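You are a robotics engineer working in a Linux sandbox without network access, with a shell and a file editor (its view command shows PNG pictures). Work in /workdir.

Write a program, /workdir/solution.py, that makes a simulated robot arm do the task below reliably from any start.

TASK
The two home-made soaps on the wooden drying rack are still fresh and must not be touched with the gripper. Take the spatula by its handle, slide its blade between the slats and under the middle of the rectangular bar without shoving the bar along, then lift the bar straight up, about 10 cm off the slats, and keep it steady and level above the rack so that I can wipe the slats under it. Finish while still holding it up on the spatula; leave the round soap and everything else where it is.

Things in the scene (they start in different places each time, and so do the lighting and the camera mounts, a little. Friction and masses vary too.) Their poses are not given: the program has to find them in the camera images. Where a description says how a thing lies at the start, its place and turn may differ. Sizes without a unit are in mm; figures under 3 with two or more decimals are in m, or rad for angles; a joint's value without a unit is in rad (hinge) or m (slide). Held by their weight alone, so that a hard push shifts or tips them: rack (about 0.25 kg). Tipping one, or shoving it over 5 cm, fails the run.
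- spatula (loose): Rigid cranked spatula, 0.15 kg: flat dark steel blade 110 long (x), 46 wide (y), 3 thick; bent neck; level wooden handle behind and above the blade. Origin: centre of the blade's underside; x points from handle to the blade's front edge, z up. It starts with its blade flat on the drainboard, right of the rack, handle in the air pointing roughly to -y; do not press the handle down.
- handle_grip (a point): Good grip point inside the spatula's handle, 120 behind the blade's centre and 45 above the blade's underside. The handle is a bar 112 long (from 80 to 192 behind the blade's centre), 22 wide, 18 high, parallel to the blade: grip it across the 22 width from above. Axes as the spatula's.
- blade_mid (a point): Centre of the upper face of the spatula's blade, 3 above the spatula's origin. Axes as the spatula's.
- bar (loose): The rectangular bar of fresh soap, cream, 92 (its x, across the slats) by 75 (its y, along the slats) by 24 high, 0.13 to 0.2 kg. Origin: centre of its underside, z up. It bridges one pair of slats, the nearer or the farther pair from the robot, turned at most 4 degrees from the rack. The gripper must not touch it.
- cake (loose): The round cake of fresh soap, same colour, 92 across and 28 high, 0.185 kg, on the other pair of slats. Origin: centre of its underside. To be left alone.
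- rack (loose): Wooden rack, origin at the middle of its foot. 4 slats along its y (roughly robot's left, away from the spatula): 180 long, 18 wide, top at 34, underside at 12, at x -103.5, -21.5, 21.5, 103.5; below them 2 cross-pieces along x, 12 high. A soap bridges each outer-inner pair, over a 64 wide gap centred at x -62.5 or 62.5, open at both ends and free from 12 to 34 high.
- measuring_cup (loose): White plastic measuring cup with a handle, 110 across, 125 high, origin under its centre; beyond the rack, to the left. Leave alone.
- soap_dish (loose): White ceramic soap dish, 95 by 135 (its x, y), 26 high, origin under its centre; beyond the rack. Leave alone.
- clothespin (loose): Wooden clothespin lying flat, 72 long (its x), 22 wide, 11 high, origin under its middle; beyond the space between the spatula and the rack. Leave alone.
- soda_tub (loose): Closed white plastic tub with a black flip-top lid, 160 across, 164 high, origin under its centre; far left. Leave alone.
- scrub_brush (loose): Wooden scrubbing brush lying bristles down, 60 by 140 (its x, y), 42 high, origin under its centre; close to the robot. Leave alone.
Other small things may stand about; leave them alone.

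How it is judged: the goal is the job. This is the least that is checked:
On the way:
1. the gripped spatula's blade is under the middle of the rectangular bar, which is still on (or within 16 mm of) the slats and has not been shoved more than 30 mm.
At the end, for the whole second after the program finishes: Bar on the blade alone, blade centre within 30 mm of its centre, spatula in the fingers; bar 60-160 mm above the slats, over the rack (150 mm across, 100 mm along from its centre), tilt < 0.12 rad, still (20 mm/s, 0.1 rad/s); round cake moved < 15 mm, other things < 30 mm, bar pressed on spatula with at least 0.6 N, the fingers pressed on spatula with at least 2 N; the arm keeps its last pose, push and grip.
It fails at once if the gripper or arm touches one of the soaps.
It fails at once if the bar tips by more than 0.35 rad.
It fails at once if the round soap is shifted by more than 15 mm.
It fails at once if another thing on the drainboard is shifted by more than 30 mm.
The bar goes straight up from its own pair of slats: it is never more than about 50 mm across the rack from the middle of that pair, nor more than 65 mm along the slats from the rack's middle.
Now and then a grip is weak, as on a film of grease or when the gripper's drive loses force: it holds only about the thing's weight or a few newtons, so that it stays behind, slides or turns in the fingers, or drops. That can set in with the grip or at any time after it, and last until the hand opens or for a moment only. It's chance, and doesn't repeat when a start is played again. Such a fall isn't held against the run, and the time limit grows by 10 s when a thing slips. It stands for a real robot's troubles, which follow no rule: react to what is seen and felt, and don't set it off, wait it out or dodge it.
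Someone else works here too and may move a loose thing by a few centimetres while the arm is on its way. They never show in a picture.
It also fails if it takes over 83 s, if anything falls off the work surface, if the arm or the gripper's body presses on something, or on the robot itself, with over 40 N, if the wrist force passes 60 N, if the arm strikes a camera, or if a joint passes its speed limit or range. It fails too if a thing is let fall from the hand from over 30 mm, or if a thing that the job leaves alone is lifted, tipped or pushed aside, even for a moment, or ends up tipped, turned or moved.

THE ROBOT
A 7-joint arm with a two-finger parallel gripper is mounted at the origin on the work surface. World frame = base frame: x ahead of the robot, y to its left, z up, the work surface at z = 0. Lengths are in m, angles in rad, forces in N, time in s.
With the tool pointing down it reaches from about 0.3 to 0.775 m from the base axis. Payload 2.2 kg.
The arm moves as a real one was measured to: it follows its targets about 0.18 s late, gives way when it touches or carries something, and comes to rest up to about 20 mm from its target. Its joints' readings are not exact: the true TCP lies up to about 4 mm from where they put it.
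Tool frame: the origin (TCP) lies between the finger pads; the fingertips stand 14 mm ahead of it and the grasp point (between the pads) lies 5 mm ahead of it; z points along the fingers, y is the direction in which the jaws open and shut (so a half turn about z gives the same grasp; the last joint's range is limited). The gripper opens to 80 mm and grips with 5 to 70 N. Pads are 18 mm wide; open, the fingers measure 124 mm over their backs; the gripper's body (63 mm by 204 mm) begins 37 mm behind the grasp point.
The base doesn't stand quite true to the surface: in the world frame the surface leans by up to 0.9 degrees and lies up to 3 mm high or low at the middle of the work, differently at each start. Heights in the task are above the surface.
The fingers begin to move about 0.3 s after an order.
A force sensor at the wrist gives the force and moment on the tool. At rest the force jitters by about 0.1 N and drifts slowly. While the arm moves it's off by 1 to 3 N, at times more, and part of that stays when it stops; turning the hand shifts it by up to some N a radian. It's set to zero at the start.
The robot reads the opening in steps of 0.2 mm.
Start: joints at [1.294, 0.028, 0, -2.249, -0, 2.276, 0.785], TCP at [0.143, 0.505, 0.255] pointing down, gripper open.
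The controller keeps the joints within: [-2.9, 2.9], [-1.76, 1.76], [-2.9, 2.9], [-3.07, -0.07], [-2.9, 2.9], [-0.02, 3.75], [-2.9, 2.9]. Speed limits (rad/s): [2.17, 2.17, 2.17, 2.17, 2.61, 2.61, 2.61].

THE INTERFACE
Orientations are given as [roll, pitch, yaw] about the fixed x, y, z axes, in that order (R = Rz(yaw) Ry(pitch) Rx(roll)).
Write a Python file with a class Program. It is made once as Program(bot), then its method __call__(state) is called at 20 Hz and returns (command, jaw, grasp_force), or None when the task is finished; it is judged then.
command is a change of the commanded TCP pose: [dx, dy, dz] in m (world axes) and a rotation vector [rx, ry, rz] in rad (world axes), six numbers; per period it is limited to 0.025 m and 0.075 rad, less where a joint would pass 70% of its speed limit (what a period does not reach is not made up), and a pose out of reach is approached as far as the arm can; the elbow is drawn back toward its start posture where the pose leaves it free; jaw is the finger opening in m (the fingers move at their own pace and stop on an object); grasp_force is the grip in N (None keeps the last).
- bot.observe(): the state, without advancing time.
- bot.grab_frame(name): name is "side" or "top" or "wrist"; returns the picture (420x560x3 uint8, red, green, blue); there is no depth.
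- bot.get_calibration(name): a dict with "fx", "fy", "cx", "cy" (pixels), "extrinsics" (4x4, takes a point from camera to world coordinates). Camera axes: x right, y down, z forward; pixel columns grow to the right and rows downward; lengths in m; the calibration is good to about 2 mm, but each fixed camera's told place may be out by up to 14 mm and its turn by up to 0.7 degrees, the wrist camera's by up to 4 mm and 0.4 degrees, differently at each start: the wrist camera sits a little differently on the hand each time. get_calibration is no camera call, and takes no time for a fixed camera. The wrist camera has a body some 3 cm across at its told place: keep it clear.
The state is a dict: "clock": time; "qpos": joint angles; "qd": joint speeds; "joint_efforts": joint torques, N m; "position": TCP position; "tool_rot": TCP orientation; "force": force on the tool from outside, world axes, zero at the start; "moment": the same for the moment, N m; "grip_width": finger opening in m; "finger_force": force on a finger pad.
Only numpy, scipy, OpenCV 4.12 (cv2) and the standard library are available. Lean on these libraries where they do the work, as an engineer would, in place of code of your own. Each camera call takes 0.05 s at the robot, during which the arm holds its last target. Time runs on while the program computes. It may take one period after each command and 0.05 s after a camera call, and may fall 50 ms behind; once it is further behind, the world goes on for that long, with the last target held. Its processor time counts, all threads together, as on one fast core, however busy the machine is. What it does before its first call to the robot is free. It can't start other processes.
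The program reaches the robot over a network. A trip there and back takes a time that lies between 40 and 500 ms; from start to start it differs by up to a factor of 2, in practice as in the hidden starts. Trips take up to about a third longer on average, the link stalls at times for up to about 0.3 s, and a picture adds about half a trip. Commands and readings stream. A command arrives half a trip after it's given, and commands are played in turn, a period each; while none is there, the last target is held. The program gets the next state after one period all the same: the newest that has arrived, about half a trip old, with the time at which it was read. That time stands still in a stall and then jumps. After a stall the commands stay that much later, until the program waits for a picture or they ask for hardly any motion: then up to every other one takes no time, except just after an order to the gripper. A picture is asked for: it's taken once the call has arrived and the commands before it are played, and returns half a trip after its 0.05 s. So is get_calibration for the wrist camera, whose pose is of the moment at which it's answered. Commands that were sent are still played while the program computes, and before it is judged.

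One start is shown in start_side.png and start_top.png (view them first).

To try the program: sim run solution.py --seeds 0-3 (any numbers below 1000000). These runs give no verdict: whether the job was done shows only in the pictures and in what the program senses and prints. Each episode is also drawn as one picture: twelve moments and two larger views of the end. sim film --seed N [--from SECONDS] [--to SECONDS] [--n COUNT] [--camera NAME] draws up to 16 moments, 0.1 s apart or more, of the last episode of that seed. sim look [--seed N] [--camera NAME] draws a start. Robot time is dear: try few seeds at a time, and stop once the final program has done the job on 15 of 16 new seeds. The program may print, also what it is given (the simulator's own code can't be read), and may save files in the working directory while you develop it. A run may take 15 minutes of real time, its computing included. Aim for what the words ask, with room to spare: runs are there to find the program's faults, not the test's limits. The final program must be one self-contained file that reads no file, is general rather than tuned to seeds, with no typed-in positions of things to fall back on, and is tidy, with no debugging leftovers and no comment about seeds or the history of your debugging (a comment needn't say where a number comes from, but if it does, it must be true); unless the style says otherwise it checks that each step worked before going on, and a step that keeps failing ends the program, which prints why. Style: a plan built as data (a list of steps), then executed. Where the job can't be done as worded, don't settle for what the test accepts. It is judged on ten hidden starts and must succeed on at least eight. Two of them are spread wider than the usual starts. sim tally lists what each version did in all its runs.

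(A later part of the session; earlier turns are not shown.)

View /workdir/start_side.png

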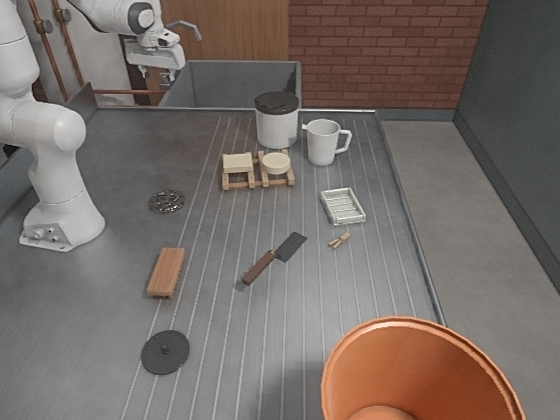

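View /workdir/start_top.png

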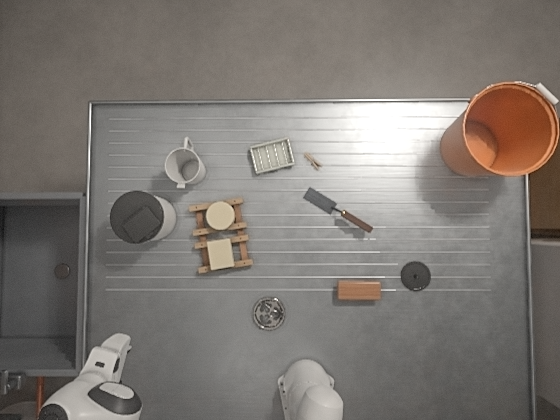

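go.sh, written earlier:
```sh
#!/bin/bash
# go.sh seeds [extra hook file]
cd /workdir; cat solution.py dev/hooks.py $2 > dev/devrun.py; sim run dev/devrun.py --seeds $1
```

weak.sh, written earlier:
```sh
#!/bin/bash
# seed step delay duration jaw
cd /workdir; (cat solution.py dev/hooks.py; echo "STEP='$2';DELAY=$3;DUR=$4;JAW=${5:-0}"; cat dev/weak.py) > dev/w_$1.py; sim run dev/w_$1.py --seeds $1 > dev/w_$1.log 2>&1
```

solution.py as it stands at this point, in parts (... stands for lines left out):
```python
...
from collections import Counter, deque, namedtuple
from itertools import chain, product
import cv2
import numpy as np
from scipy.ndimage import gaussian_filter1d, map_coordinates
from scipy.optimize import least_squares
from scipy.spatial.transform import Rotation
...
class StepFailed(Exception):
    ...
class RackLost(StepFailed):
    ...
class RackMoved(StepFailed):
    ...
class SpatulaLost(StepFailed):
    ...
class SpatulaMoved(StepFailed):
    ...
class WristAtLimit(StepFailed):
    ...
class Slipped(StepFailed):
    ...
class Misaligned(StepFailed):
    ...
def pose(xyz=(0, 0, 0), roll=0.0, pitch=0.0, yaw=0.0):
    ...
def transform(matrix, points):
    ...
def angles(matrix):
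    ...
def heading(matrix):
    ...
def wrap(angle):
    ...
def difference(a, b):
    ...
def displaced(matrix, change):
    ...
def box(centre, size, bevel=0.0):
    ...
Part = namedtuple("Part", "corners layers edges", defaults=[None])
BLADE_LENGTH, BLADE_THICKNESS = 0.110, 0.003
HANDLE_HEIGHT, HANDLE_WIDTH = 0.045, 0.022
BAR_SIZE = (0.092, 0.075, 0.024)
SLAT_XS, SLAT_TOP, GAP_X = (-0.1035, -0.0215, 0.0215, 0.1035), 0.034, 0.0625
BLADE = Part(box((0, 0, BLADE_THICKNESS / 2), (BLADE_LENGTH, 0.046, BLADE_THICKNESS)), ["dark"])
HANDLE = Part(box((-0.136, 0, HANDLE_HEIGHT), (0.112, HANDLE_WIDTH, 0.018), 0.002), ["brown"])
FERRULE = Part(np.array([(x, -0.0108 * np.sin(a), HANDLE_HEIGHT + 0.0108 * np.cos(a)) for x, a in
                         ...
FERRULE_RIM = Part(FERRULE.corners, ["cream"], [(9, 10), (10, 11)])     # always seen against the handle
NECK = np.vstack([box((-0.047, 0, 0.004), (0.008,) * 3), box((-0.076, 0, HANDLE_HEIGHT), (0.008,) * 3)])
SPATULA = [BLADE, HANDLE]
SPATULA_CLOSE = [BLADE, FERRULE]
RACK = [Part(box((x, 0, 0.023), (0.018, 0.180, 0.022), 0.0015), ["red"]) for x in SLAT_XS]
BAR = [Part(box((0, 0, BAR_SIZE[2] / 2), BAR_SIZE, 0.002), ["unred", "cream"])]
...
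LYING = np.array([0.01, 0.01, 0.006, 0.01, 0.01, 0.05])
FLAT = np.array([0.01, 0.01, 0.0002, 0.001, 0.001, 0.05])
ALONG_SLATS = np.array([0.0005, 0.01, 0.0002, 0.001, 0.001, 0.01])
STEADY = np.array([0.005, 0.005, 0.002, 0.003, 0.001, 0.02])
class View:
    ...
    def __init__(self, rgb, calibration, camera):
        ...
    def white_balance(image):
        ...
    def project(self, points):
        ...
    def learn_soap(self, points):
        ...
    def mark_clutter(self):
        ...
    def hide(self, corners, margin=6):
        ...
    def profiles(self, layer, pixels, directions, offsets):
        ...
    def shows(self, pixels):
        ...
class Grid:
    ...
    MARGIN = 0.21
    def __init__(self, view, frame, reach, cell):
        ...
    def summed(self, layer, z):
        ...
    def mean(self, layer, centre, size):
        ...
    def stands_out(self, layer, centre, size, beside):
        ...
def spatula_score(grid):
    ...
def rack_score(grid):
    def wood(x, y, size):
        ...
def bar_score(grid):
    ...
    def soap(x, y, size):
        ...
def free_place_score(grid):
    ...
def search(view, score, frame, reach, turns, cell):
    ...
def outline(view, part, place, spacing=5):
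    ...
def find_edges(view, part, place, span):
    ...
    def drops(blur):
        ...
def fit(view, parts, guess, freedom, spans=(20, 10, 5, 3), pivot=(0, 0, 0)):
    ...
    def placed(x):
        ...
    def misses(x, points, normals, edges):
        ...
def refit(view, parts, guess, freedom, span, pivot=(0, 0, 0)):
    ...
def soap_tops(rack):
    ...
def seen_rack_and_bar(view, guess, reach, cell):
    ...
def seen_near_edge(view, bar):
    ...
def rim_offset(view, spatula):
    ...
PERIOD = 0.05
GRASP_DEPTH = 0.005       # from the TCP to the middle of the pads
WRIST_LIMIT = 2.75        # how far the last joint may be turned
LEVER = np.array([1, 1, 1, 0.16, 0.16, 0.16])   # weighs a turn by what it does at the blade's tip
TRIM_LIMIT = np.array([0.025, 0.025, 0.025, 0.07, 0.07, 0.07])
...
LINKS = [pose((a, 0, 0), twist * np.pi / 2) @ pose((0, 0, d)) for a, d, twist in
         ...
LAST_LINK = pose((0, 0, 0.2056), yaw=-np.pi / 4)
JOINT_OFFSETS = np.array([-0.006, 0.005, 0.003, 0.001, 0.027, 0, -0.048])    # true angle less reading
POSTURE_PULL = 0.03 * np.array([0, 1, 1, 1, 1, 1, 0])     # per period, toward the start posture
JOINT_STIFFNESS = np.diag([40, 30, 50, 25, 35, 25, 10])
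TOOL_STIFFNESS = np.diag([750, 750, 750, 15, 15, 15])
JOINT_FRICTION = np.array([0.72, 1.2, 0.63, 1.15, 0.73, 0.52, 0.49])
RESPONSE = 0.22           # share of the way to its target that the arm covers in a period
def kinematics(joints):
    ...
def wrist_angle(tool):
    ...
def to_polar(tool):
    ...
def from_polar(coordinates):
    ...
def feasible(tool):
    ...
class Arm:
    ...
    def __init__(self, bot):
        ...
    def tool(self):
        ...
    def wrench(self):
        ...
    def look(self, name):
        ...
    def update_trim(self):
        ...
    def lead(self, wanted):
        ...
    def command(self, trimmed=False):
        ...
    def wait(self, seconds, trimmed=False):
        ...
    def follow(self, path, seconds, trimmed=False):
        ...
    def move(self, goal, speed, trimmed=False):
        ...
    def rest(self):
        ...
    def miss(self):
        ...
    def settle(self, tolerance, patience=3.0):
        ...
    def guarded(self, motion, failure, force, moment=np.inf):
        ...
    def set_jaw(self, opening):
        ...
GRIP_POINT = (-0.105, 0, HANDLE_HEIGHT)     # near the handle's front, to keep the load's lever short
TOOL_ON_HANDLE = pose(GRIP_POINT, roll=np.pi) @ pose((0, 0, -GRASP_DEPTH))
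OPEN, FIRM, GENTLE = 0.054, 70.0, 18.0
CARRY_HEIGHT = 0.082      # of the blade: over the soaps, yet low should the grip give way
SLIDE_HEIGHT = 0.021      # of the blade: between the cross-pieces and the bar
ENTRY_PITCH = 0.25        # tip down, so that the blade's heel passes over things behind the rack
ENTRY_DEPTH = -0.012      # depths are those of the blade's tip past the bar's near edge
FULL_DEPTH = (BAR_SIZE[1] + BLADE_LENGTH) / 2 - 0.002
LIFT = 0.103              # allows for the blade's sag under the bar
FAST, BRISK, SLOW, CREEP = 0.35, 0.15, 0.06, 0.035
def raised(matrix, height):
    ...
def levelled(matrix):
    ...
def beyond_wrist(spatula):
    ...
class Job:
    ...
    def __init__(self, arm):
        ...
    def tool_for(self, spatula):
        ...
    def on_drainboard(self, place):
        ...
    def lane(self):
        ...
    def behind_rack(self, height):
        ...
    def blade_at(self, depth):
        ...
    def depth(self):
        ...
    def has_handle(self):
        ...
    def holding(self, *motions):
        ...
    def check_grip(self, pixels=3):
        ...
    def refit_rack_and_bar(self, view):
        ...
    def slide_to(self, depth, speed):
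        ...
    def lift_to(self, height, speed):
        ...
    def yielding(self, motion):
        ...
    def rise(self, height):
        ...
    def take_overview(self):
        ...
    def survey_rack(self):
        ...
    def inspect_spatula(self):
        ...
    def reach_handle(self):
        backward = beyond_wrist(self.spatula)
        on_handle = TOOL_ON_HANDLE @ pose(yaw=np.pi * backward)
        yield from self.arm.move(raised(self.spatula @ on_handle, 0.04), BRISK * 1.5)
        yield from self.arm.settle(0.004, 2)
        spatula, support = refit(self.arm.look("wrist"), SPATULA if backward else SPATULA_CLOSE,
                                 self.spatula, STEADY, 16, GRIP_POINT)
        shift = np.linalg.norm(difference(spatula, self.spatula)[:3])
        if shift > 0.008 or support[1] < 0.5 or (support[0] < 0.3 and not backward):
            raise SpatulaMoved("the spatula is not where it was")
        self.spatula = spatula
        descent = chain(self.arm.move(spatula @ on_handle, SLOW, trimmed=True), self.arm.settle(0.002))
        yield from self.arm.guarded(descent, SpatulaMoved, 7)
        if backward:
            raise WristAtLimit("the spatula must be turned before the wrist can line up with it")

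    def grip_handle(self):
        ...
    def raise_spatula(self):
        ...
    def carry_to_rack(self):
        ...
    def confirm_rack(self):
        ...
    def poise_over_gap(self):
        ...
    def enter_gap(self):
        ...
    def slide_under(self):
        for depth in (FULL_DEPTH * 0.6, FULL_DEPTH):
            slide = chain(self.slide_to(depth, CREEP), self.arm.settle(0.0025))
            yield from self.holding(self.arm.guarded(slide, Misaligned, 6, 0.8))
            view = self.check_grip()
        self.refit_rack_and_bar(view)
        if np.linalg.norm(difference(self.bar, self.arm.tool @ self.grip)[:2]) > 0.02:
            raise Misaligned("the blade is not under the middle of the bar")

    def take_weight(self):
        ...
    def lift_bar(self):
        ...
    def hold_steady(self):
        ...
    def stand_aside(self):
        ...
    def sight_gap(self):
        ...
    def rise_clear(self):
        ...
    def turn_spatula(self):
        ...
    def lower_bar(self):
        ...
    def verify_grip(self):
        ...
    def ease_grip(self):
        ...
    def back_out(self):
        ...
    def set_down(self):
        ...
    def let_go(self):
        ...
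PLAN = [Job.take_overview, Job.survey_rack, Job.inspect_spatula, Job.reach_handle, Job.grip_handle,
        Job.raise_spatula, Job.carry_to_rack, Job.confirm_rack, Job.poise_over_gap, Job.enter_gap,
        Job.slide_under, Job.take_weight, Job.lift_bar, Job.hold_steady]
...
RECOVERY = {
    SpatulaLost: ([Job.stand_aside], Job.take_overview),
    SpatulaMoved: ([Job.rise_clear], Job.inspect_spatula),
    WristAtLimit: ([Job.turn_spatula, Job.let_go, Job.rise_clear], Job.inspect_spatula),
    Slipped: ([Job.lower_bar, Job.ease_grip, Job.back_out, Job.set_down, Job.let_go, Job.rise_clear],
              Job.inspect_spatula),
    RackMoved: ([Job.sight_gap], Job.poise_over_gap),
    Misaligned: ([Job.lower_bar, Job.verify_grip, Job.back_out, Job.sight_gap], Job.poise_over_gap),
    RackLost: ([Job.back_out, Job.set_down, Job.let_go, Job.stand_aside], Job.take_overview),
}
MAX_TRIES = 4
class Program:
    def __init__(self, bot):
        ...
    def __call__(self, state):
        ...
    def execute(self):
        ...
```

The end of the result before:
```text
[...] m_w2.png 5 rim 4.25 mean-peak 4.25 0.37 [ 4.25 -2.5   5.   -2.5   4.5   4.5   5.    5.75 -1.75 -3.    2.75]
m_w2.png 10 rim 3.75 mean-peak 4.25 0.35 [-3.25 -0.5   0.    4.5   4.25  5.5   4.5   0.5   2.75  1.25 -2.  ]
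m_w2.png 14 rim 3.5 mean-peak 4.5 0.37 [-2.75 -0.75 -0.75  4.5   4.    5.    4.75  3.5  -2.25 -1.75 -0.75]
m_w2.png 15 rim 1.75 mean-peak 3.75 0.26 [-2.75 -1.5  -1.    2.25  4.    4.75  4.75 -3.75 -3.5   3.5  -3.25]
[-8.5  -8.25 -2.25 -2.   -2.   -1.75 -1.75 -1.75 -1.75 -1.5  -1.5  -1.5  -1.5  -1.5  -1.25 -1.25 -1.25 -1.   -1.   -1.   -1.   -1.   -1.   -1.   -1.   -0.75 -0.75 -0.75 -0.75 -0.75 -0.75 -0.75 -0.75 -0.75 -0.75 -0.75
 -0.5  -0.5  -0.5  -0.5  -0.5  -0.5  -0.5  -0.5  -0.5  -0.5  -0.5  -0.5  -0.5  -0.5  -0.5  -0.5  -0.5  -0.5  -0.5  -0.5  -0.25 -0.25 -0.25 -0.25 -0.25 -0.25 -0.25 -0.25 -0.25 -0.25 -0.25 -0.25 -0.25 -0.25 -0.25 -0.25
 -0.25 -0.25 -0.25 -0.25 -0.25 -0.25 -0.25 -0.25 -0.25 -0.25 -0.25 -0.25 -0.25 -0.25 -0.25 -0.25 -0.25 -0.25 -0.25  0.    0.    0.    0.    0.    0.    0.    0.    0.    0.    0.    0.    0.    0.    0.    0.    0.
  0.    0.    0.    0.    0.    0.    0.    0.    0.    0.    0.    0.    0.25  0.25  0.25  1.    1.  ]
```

```bash
cd /workdir && cat dev/weak.py
```

```text
_S={'t':None,'done':False}
def _wrap(f):
    def g(job):
        if _S['t'] is None: _S['t']=job.arm.state['clock']+DELAY
        yield from f(job)
    g.__name__=f.__name__; return g
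_i=[p.__name__ for p in PLAN].index(STEP); _old=PLAN[_i]; PLAN[_i]=_wrap(_old)
for _k,(_a,_b) in RECOVERY.items():
    if _b is _old: RECOVERY[_k]=(_a,PLAN[_i])
def tamper(s,st,r):
    if _S['t'] is not None and not _S['done'] and st['clock']>_S['t']:
        if r[1]>.03 or st['clock']>_S['t']+DUR: _S['done']=True
        else: return r[0],JAW if JAW else r[1],5.0
    return r
```

```bash
cd /workdir && rm -f dev/verbose; cat >> dev/weak.py <<'E'
def _holding(self,*motions):
    for c in chain(*motions):
        yield c
        if not self.has_handle(): raise Slipped("width")
Job.holding=_holding
_r2=rim_offset
def rim_offset(v,sp):
    r=_r2(v,sp); print('        rim',r); return r
E
(dev/weak.sh 102 carry_to_rack 0.3 0.6 & dev/weak.sh 30 enter_gap 0.0 0.6 & dev/weak.sh 31 take_weight 0 99 & dev/weak.sh 32 slide_under 0.3 0.6 & wait); for s in 102 30 31 32; do cat dev/w_$s.log | awk '/^ +rim/{printf " [%s]",$2; next}{printf "\n%s",$0}'; done
```

```text

seed 102: ran (69.84 s, 1.38 s of it while the program computed)
  peaks (forces smoothed over 0.04 s; joint_speed as a share of its limit): {'wrist_N': 9.79, 'joint_speed': 0.38}; upsets: ['spatula was moved 26 mm at 6.6 s']
  printed:
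    lag 6 mount [ 0.072 -0.015 -0.078]
    data/run_17257.pkl
      0.1 s  take_overview
      0.8 s  survey_rack
      5.1 s  inspect_spatula
      7.7 s  reach_handle
     12.8 s  grip_handle [0.75]
     14.7 s  raise_spatula [0.0]
     16.1 s  carry_to_rack [nan]
     18.4 s  carry_to_rack failed: the spatula has shifted in the fingers
     18.4 s  lower_bar
     18.4 s  ease_grip
     18.4 s  back_out
     18.8 s  set_down
     21.0 s  let_go
     22.4 s  rise_clear
     23.3 s  inspect_spatula
     25.1 s  reach_handle
     30.3 s  grip_handle [0.5]
     31.9 s  raise_spatula [-8.0]
     33.3 s  raise_spatula failed: the spatula has shifted in the fingers
     33.3 s  lower_bar
     33.3 s  ease_grip
     33.3 s  back_out
     33.3 s  set_down
     34.3 s  let_go
     35.5 s  rise_clear
     36.4 s  inspect_spatula
     38.4 s  reach_handle
     42.3 s  grip_handle [0.5]
     43.9 s  raise_spatula [0.0]
     45.2 s  carry_to_rack [0.25]
     47.1 s  confirm_rack
     47.6 s  poise_over_gap [0.0]
     50.9 s  enter_gap [0.0]
     54.6 s  slide_under [0.25] [0.5]
     61.6 s  take_weight [-0.25]
     63.7 s  lift_bar
     65.5 s  hold_steady [-0.25]
    Done: the bar is held up on the spatula.
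    END blade in rack [ 62.918   1.645 131.925] tilt [ 0.009 -0.003] speed 0.0025 0.006
    IN GAP lateral max 3.6 height at bar edge 20.4 23.6
seed 102 drawn, picture: /workdir/pics/film_28_102.png
1 run
seed 30: stopped at 83.00 s: out of time (83.0 s, 1.47 s of it while the program computed)
  peaks (forces smoothed over 0.04 s; joint_speed as a share of its limit): {'wrist_N': 14.76, 'joint_speed': 0.46}
  printed:
    lag 9 mount [ 0.072 -0.015 -0.078]
    data/run_45510.pkl
      0.2 s  take_overview
      1.2 s  survey_rack
      4.3 s  inspect_spatula
      8.6 s  reach_handle
     15.0 s  reach_handle failed: the spatula must be turned before the wrist can line up with it
     15.0 s  turn_spatula
     18.3 s  let_go
     20.0 s  rise_clear
     20.9 s  inspect_spatula
     26.2 s  reach_handle
     31.7 s  grip_handle [-0.25]
     33.3 s  raise_spatula [-0.5]
     34.9 s  carry_to_rack [-0.25]
     38.5 s  confirm_rack
     39.1 s  poise_over_gap [-0.5]
     43.1 s  enter_gap
     44.5 s  enter_gap failed: the hand met resistance
     44.5 s  lower_bar
     44.5 s  verify_grip [nan]
     45.2 s  verify_grip failed: the spatula has shifted in the fingers
     45.2 s  lower_bar
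     45.2 s  ease_grip
     45.2 s  back_out
     46.3 s  set_down
     49.0 s  let_go
     50.5 s  rise_clear
     51.4 s  inspect_spatula
     53.4 s  reach_handle
     59.0 s  grip_handle [0.75]
     60.8 s  raise_spatula [0.25]
     62.3 s  carry_to_rack [0.5]
     64.6 s  confirm_rack
     65.1 s  poise_over_gap [0.25]
     69.0 s  enter_gap [0.25]
     73.0 s  slide_under [0.5] [0.5]
     81.1 s  take_weight
seed 30 drawn, picture: /workdir/pics/film_30_30.png
1 run
seed 31: stopped at 83.00 s: out of time (83.0 s, 2.16 s of it while the program computed)
  peaks (forces smoothed over 0.04 s; joint_speed as a share of its limit): {'wrist_N': 3.28, 'joint_speed': 0.38}; upsets: ['spatula was moved 18 mm at 10.6 s']
  printed:
    lag 7 mount [ 0.072 -0.015 -0.078]
    data/run_51141.pkl
      0.1 s  take_overview
      1.5 s  survey_rack
      5.6 s  inspect_spatula
      9.9 s  reach_handle
     13.5 s  reach_handle failed: the spatula is not where it was
     13.5 s  rise_clear
     14.2 s  inspect_spatula
     16.2 s  reach_handle
     21.3 s  grip_handle [1.25]
     22.9 s  raise_spatula [1.0]
     24.4 s  carry_to_rack [0.75]
     27.4 s  confirm_rack
     28.0 s  poise_over_gap [0.5]
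     31.4 s  enter_gap [0.5]
     35.0 s  slide_under [0.5] [0.5]
     40.4 s  take_weight [-21.25]
     42.4 s  take_weight failed: the spatula has shifted in the fingers
     42.4 s  lower_bar
     43.6 s  ease_grip
     43.7 s  back_out
     46.9 s  set_down
     48.5 s  let_go
     50.0 s  rise_clear
     50.8 s  inspect_spatula
     52.8 s  reach_handle
     58.3 s  grip_handle [0.25]
     59.8 s  raise_spatula [-0.25]
     61.3 s  carry_to_rack [0.0]
     63.1 s  confirm_rack
     63.6 s  poise_over_gap [-0.5]
     67.2 s  enter_gap [-0.25]
     71.2 s  slide_under [-0.25] [-0.75]
     78.5 s  take_weight [-0.75]
     80.6 s  lift_bar
     82.4 s  hold_steady
seed 31 drawn, picture: /workdir/pics/film_27_31.png
1 run
seed 32: ran (66.07 s, 1.34 s of it while the program computed)
  peaks (forces smoothed over 0.04 s; joint_speed as a share of its limit): {'wrist_N': 3.48, 'joint_speed': 0.43}
  printed:
    lag 6 mount [ 0.072 -0.015 -0.078]
    data/run_44908.pkl
      0.1 s  take_overview
      0.7 s  survey_rack
      3.0 s  inspect_spatula
      5.3 s  reach_handle
     10.6 s  grip_handle [0.5]
     12.3 s  raise_spatula [0.0]
     13.6 s  carry_to_rack [0.5]
     16.4 s  confirm_rack
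     16.8 s  poise_over_gap [0.5]
     18.6 s  enter_gap [0.5]
     22.0 s  slide_under [-11.0]
     26.8 s  slide_under failed: the spatula has shifted in the fingers
     26.8 s  lower_bar
     26.8 s  ease_grip
     26.9 s  back_out
     29.5 s  set_down
     31.4 s  let_go
     33.0 s  rise_clear
     33.9 s  inspect_spatula
     36.0 s  reach_handle
     40.6 s  grip_handle [0.0]
     42.2 s  raise_spatula [-0.5]
     43.5 s  carry_to_rack [-0.25]
     45.4 s  confirm_rack
     45.8 s  poise_over_gap [-0.25]
     48.7 s  enter_gap [-0.25]
     51.8 s  slide_under [-0.25] [-0.25]
     58.2 s  take_weight [-0.75]
     60.0 s  lift_bar
     61.9 s  hold_steady [-0.75]
    Done: the bar is held up on the spatula.
    END blade in rack [-66.131  13.25  129.292] tilt [0.008 0.005] speed 0.002 0.005
    IN GAP lateral max 7.2 height at bar edge 15.7 24.6
seed 32 drawn, picture: /workdir/pics/film_29_32.png
1 run
```

```bash
cd /workdir && cat > dev/t22.py <<'E'
import sys,pickle; sys.path.insert(0,'.')
from solution import *
import matplotlib; matplotlib.use('Agg'); import matplotlib.pyplot as P
f,ax=P.subplots(len(sys.argv)-1,1,figsize=(18,11))
for a,fn in zip(ax,sys.argv[1:]):
    R=pickle.load(open(fn,'rb')); L=R['log']; t=np.array([l[0]['clock'] for l in L])
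    tools=[kinematics(l[0]['qpos']+JOINT_OFFSETS)[0] for l in L]
    d=np.array([difference(l[1],T)*LEVER for l,T in zip(L,tools)])*1e3
    v=np.r_[0,[np.linalg.norm(difference(L[i+1][1],L[i][1])*LEVER)>1e-6 for i in range(len(L)-1)]]
    a.plot(t,np.linalg.norm(d,axis=1),'k'); a.plot(t,d,lw=.6); a.fill_between(t,-8,-8+2*v); a.plot(t,[-4+(np.abs(l[0]['qd']).max()<.04)*-1 for l in L],'m')
    for fr in R['frames']: a.axvline(fr[4]['clock'],c='r',lw=.5)
    a.set_ylim(-8,12); a.grid(); a.set_xlim(t[-1]-42,t[-1])
P.tight_layout(); P.savefig('m.png',dpi=80)
E
python3 dev/t22.py data/run_45510.pkl data/run_51141.pkl data/run_44908.pkl
```

View /workdir/m.png

View /workdir/pics/film_27_31.png

```text
Traceback (most recent call last):
  File "/workdir/dev/t22.py", line 3, in <module>
    import matplotlib; matplotlib.use('Agg'); import matplotlib.pyplot as P
    ^^^^^^^^^^^^^^^^^
ModuleNotFoundError: No module named 'matplotlib'
```

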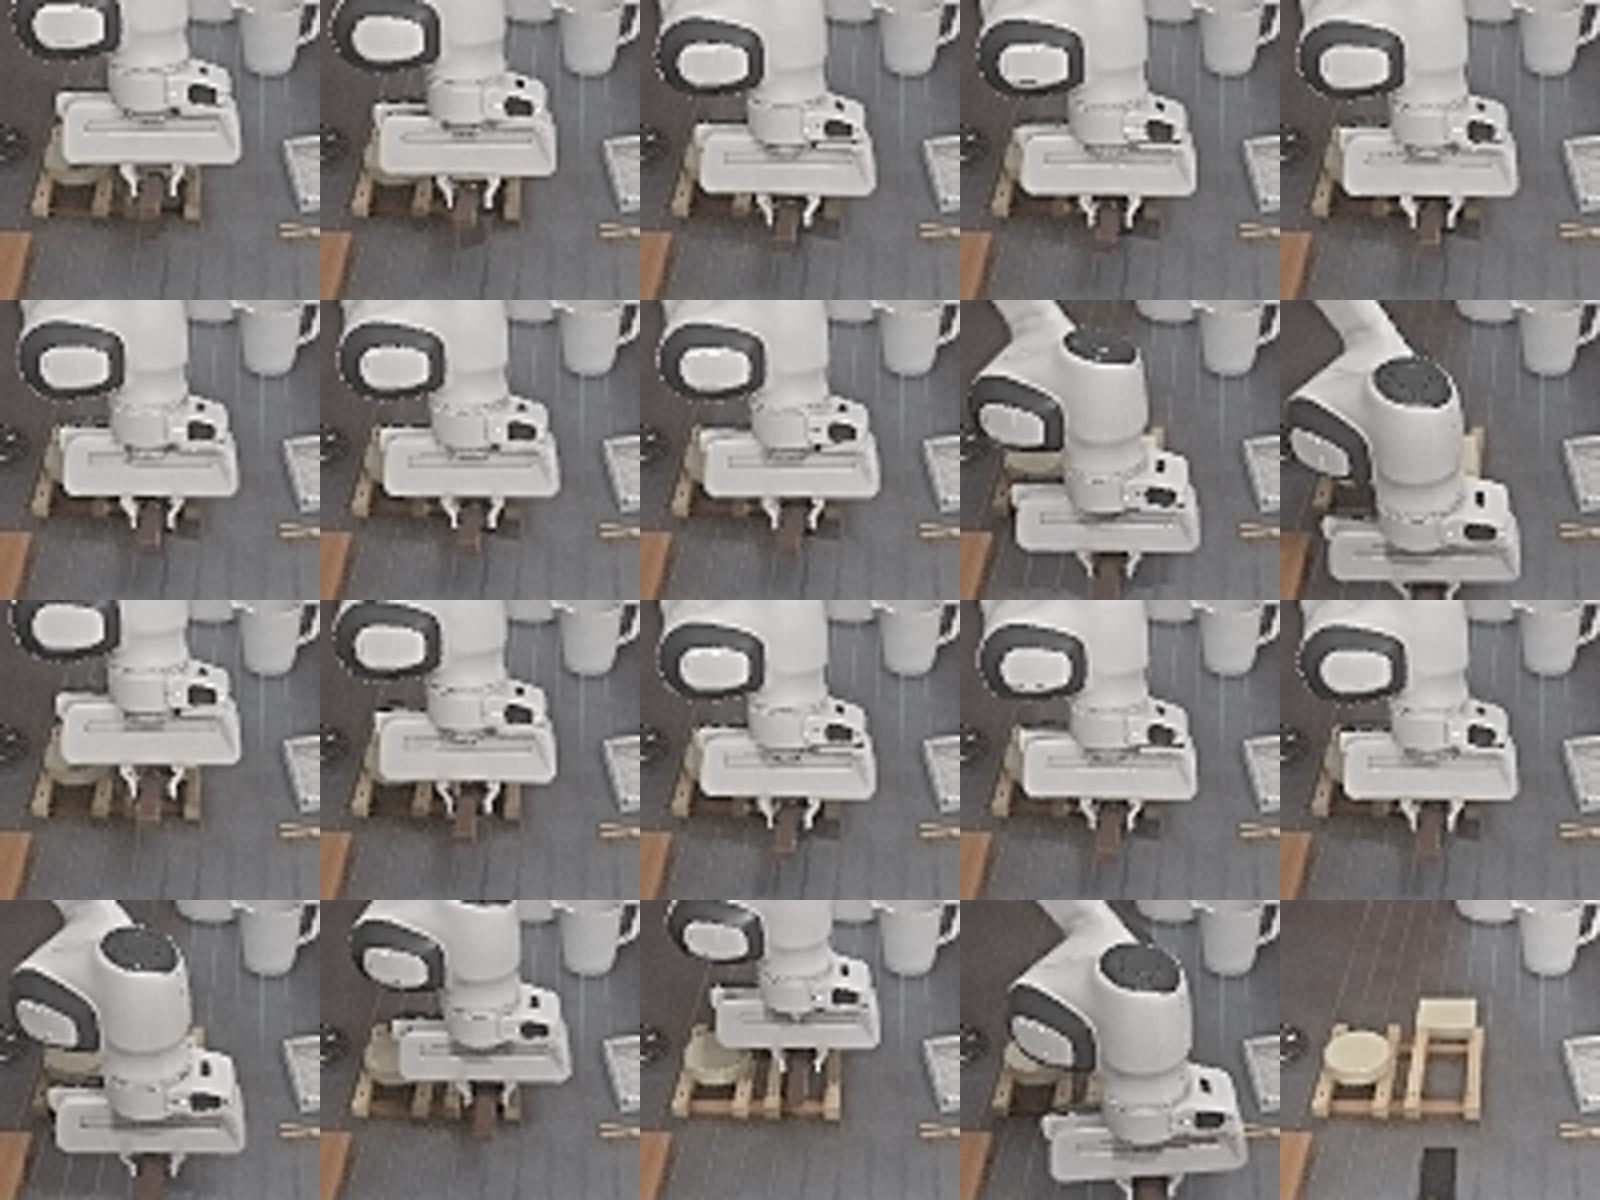

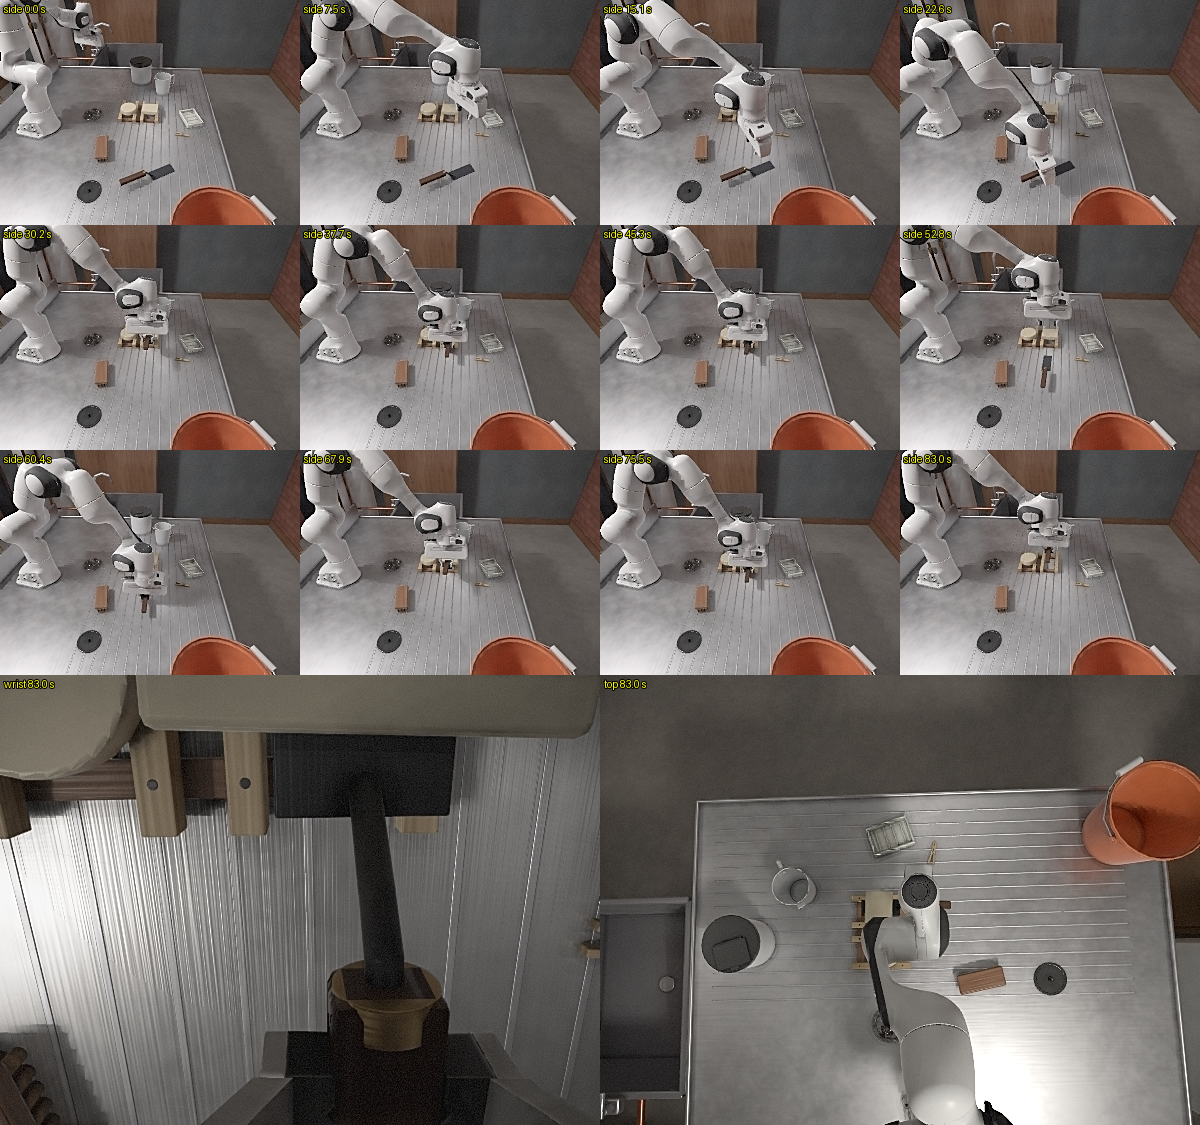

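```bash
cd /workdir && cat > dev/t22.py <<'E'
import sys,pickle; sys.path.insert(0,'.')
from solution import *
out=[]
for fn in sys.argv[1:]:
    R=pickle.load(open(fn,'rb')); L=R['log']; t=np.array([l[0]['clock'] for l in L])
    tools=[kinematics(l[0]['qpos']+JOINT_OFFSETS)[0] for l in L]
    d=np.array([difference(l[1],T)*LEVER for l,T in zip(L,tools)])*1e3
    v=np.r_[0,[np.linalg.norm(difference(L[i+1][1],L[i][1])*LEVER)>1e-6 for i in range(len(L)-1)]]
    im=np.full((340,1600,3),255,np.uint8); X=lambda x:(x-(t[-1]-40))*40; Y=lambda y:210-np.clip(y,-9,14)*14
    for y in range(-8,14,2): cv2.line(im,(0,int(Y(y))),(1600,int(Y(y))),(150,)*3 if y==0 else (230,)*3)
    for s in range(int(t[-1])-40,int(t[-1])+1): cv2.line(im,(int(X(s)),0),(int(X(s)),340),(230,)*3); cv2.putText(im,str(s),(int(X(s)),12),0,.4,(0,0,0))
    def pl(y,c,w=1): cv2.polylines(im,[np.c_[X(t),Y(y)].astype(np.int32)],False,c,w,cv2.LINE_AA)
    for k,c in enumerate([(0,0,255),(0,160,0),(255,0,0),(150,150,255),(120,220,120),(255,180,120)]): pl(d[:,k],c)
    pl(np.linalg.norm(d,axis=1),(0,0,0),2); pl(-8.5+v,(0,0,0)); pl(np.array([-6.5+(np.abs(l[0]['qd']).max()>=.04) for l in L]),(255,0,255))
    for fr in R['frames']: cv2.line(im,(int(X(fr[4]['clock'])),0),(int(X(fr[4]['clock'])),340),(0,0,255))
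    out.append(im)
cv2.imwrite('m.png',np.vstack(out))
E
python3 dev/t22.py data/run_45510.pkl data/run_51141.pkl data/run_44908.pkl
```

View /workdir/m.png

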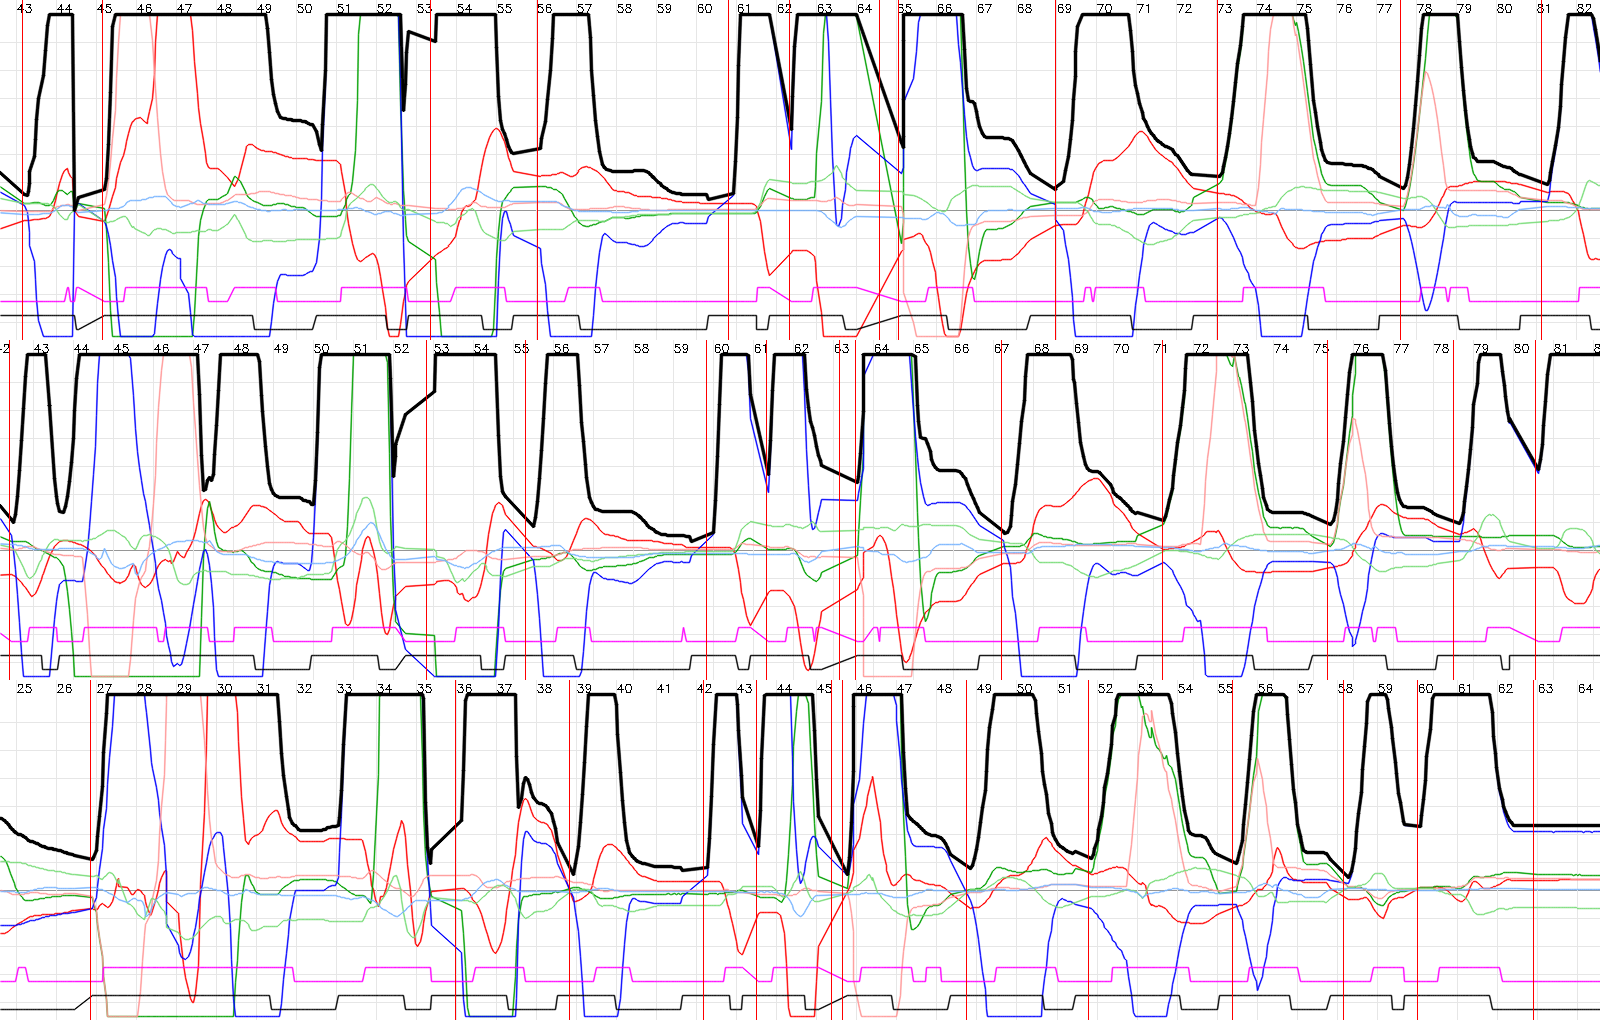

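```bash
cd /workdir && python3 - <<'E'
s=open('solution.py').read()
def rep(a,b):
    global s
    assert s.count(a)==1,(a,s.count(a))
    s=s.replace(a,b)
rep("chain(self.slide_to(depth, CREEP), self.arm.settle(0.0025))","chain(self.slide_to(depth, CREEP), self.arm.settle(0.004, 1.5))")
rep("trimmed=True), self.arm.settle(0.002))","trimmed=True), self.arm.settle(0.003))")
open('solution.py','w').write(s)
E
cat > dev/h_moved.py <<'E'
# pretend that the rack stood elsewhere when it was surveyed; then fake one resistance in the slide
_sv=Job.survey_rack
def survey_rack(job):
    yield from _sv(job)
    M=pose((0.022,-0.018,0),yaw=0.08)
    for a,b in (('rack','bar'),('top_rack','top_bar')):
        r=getattr(job,a); n=r@M; setattr(job,b,n@np.linalg.inv(r)@getattr(job,b)); setattr(job,a,n)
PLAN[1]=survey_rack
_g=Arm.guarded; _n=[0]
def _guard(self,motion,failure,force,moment=np.inf):
    for i,c in enumerate(_g(self,motion,failure,force,moment)):
        yield c
        if moment==0.8 and i==30 and not _n[0]:
            _n[0]=1; self.target=self.tool; raise failure('fake')
Arm.guarded=_guard
E
touch dev/verbose; dev/go.sh 33-34 dev/h_moved.py 2>&1 | grep -v marks | cut -c1-150; rm dev/verbose
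```

```text
seed 33: ran (64.37 s, 1.06 s of it while the program computed)
  peaks (forces smoothed over 0.04 s; joint_speed as a share of its limit): {'wrist_N': 3.39, 'joint_speed': 0.42}; upsets: ['spatula was moved 18 mm 
  printed:
    lag 6 mount [ 0.072 -0.015 -0.078]
    data/run_23470.pkl
      0.1 s  take_overview
           0 rack [580.4 260.7   0. ] [ 0.    -0.     0.052] d [-0.1  0.3  0. ] sup [0.73 1.  ]
           0 bar [517.2 244.3  34. ] [-0.    -0.     0.053] d [-6.   0.6  0. ] sup [0.5  0.91]
      0.7 s  survey_rack
           1 rack [581.  260.9  -5.2] [-0.002  0.014  0.053] d [ 0.7 -1.7 -5.2] sup [1.   0.61]
           1 bar [520.  245.5  29.7] [-0.002  0.014  0.017] d [-1.5 -3.3  0.1] sup [0.98 0.97]
      3.2 s  inspect_spatula
           2 spat [ 606.9 -224.6   -3.5] [-0.012  0.002 -1.214] d [-0.8 -3.   1. ] sup [0.84 1.  ]
      9.3 s  reach_handle
           3 spat [ 606.8 -223.7   -3.6] [-0.011  0.002 -1.211] d [-0.1  0.9 -0.2] sup [0.3  0.08]
           3 spat [ 606.2 -228.4   -4.8] [-0.012  0.002 -1.209] d [-0.7 -3.8 -1.3] sup [0.42 0.15]
     12.5 s  reach_handle failed: the spatula is not where it was
     12.5 s  rise_clear
     13.0 s  inspect_spatula
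           4 spat [ 625.1 -220.9   -4.8] [-0.011  0.004 -1.214] d [ 1.4 -2.6 -0.1] sup [0.86 1.  ]
     15.1 s  reach_handle
           5 spat [ 623.2 -221.3   -5.4] [-0.011  0.004 -1.214] d [-1.9 -0.3 -0.6] sup [0.91 1.  ]
           5 spat [ 623.2 -221.2   -5.4] [-0.011  0.004 -1.214] d [-1.9 -0.3 -0.6] sup [0.88 1.  ]
     19.5 s  grip_handle
           6 spat [ 622.6 -221.3   -5.3] [-0.004  0.004 -1.217] d [-0.6 -0.   0.1] sup [0.7  0.98] inhand [106.4   0.5  51.1] [0.008 0.004 0.004]
           6 spat [ 622.6 -221.3   -5.3] [-0.005  0.004 -1.216] d [-0.6 -0.   0.1] sup [0.71 0.98] inhand [106.4   0.5  51.1] [0.007 0.004 0.003]
     20.9 s  raise_spatula
     22.2 s  carry_to_rack
     27.4 s  confirm_rack
           9 rack [580.3 260.3   0. ] [ 0.    -0.     0.052] d [-2.   1.7  0. ] sup [0.73 1.  ]
           9 bar [526.4 245.   34. ] [ 0.    -0.     0.049] d [3.3 1.7 0. ] sup [0.5  0.91]
     27.7 s  confirm_rack failed: the rack or the bar has been moved
     27.7 s  sight_gap
           10 rack [582.4 259.6  -4.8] [-0.002  0.014  0.05 ] d [ 1.5 -0.9  0.4] sup [1.   0.61]
           10 rack [582.4 259.6  -4.8] [-0.002  0.014  0.051] d [ 1.5 -0.9  0.4] sup [1.   0.61]
           10 bar [522.1 244.2  30.1] [-0.002  0.014  0.022] d [ 0.7 -0.8  0.1] sup [0.92 0.82]
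           10 bar [522.1 244.1  30.1] [-0.002  0.014  0.022] d [ 0.7 -0.8  0.1] sup [0.92 0.85]
     31.1 s  poise_over_gap
     34.6 s  enter_gap
     38.0 s  slide_under
     39.6 s  slide_under failed: fake
     39.6 s  lower_bar
     39.6 s  verify_grip
     40.0 s  back_out
     42.1 s  sight_gap
           14 rack [582.6 259.1  -4.8] [-0.002  0.014  0.051] d [ 0.2 -0.6  0. ] sup [1.  0.7]
           14 rack [582.6 259.   -4.9] [-0.002  0.014  0.05 ] d [ 0.2 -0.6 -0. ] sup [1.   0.71]
           14 bar [522.4 243.6  30.2] [-0.003  0.014  0.023] d [0.1 0.  0.1] sup [1.   0.91]
           14 bar [522.4 243.6  30.2] [-0.003  0.014  0.023] d [0.1 0.  0.1] sup [1.   0.91]
     45.2 s  poise_over_gap
     48.0 s  enter_gap
     51.5 s  slide_under
           18 rack [582.9 258.5  -5.1] [-0.002  0.014  0.048] d [ 0.3 -0.5 -0.2] sup [1.   0.57]
           18 rack [582.9 258.5  -5.1] [-0.002  0.014  0.048] d [ 0.3 -0.5 -0.3] sup [1.   0.58]
           18 bar [522.9 243.2  29.9] [-0.003  0.014  0.025] d [ 0.2 -0.1 -0. ] sup [0.87 1.  ]
           18 bar [522.8 243.2  29.9] [-0.003  0.014  0.025] d [ 0.2 -0.1 -0. ] sup [0.88 1.  ]
     56.6 s  take_weight
     58.5 s  lift_bar
     60.3 s  hold_steady
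           20 bar [521.9 243.5 129.8] [-0.001  0.009  0.016] d [0.  0.5 0. ] sup [0.87 0.09]
           20 bar [518.4 243.4 129.8] [-0.001  0.009  0.011] d [-3.5  0.5  0. ] sup [0.79 1.  ]
    Done: the bar is held up on the spatula.
    END blade in rack [-65.254 -14.094 130.962] tilt [0.009 0.   ] speed 0.003 0.007
    IN GAP lateral max 4.1 height at bar edge 18.4 23.8
seed 34: ran (59.0 s, 1.18 s of it while the program computed)
  peaks (forces smoothed over 0.04 s; joint_speed as a share of its limit): {'wrist_N': 3.34, 'joint_speed': 0.35}
  printed:
    lag 8 mount [ 0.072 -0.015 -0.078]
    data/run_21727.pkl
      0.1 s  take_overview
           0 rack [641.3  57.3   0. ] [-0.     0.    -0.118] d [ 0.1 -0.5  0. ] sup [0.81 1.  ]
           0 bar [571.4  74.3  34. ] [-0.     0.    -0.114] d [-5.3  1.3  0. ] sup [0.5 1. ]
      1.1 s  survey_rack
           1 rack [644.4  60.4  -5. ] [ 0.005 -0.    -0.123] d [ 0.2 -4.5 -5. ] sup [1.   0.58]
           1 bar [581.4  77.6  29.1] [ 0.005 -0.    -0.069] d [-0.3 -3.3  0. ] sup [0.83 1.  ]
      5.4 s  inspect_spatula
           2 spat [ 553.  -249.6   -6.5] [-0.    -0.005  1.584] d [0.8 2.6 0.1] sup [0.92 1.  ]
      7.9 s  reach_handle
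           3 spat [ 552.2 -249.2   -7.1] [-0.    -0.005  1.581] d [-0.8  0.3 -0.5] sup [0.84 1.  ]
           3 spat [ 552.2 -249.2   -7.2] [-0.    -0.005  1.581] d [-0.8  0.3 -0.6] sup [0.84 1.  ]
     13.1 s  grip_handle
           4 spat [ 551.3 -249.    -6.8] [ 0.004 -0.005  1.566] d [-0.9  0.2  0.3] sup [0.82 0.99] inhand [104.6  -0.2  51.1] [ 0.003 -0.001  0.015]
           4 spat [ 551.3 -249.    -6.7] [ 0.004 -0.005  1.567] d [-0.9  0.2  0.3] sup [0.82 0.99] inhand [104.5  -0.2  51. ] [ 0.003 -0.001  0.015]
     14.8 s  raise_spatula
     16.4 s  carry_to_rack
     18.9 s  confirm_rack
           7 rack [641.3  57.6   0. ] [-0.     0.    -0.114] d [ 2.  -1.6  0. ] sup [0.82 1.  ]
           7 bar [572.   74.7  34. ] [-0.     0.    -0.107] d [-4.6  1.7  0. ] sup [0.5 1. ]
     19.4 s  confirm_rack failed: the rack or the bar has been moved
     19.4 s  sight_gap
           8 rack [643.4  61.2  -4.3] [ 0.005  0.    -0.122] d [-1.   0.4  0.7] sup [1.   0.61]
           8 rack [643.4  61.2  -4.3] [ 0.005  0.    -0.122] d [-1.   0.4  0.6] sup [1.   0.61]
           8 bar [581.   77.9  29.8] [ 0.005 -0.    -0.069] d [ 0.7 -0.8  0. ] sup [0.81 0.97]
           8 bar [581.   78.   29.8] [ 0.005 -0.    -0.068] d [ 0.6 -0.8  0. ] sup [0.81 1.  ]
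     22.9 s  poise_over_gap
     26.1 s  enter_gap
     30.0 s  slide_under
     31.5 s  slide_under failed: fake
     31.5 s  lower_bar
     31.5 s  verify_grip
     32.2 s  back_out
     34.1 s  sight_gap
           12 rack [643.4  61.3  -4.4] [ 0.005  0.    -0.122] d [ 0.   0.1 -0. ] sup [1.   0.65]
           12 rack [643.4  61.3  -4.4] [ 0.005  0.    -0.123] d [ 0.   0.1 -0.1] sup [1.   0.65]
           12 bar [581.1  77.9  29.8] [ 0.005 -0.    -0.071] d [ 0.  -0.2 -0. ] sup [0.92 1.  ]
           12 bar [581.1  77.9  29.8] [ 0.005 -0.    -0.072] d [ 0.1 -0.2  0. ] sup [0.92 1.  ]
     37.6 s  poise_over_gap
     41.0 s  enter_gap
     44.9 s  slide_under
           16 rack [643.1  60.8  -4.2] [ 0.006  0.    -0.127] d [-0.3 -0.5  0.2] sup [1.   0.66]
           16 rack [643.1  60.8  -4.2] [ 0.006  0.    -0.127] d [-0.3 -0.5  0.1] sup [1.   0.66]
           16 bar [580.8  77.6  29.9] [ 0.006 -0.    -0.074] d [-0.1 -0.1  0. ] sup [0.91 0.92]
           16 bar [580.8  77.6  29.9] [ 0.006 -0.    -0.074] d [-0.1 -0.   0. ] sup [0.78 0.92]
     50.4 s  take_weight
     52.5 s  lift_bar
     54.4 s  hold_steady
           18 bar [580.3  79.4 130.5] [ 0.001  0.009 -0.075] d [ 0.3  1.2 -0. ] sup [0.69 0.  ]
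           18 bar [576.8  80.  130.6] [ 0.001  0.009 -0.083] d [-3.2  1.8  0. ] sup [0.72 0.57]
    Done: the bar is held up on the spatula.
    END blade in rack [-63.119   8.483 131.71 ] tilt [ 0.009 -0.001] speed 0.0032 0.005
    IN GAP lateral max 4.7 height at bar edge 15.3 22.5
seed 33 drawn, picture: /workdir/pics/film_32_33.png
seed 34 drawn, picture: /workdir/pics/film_32_34.png
2 run
```

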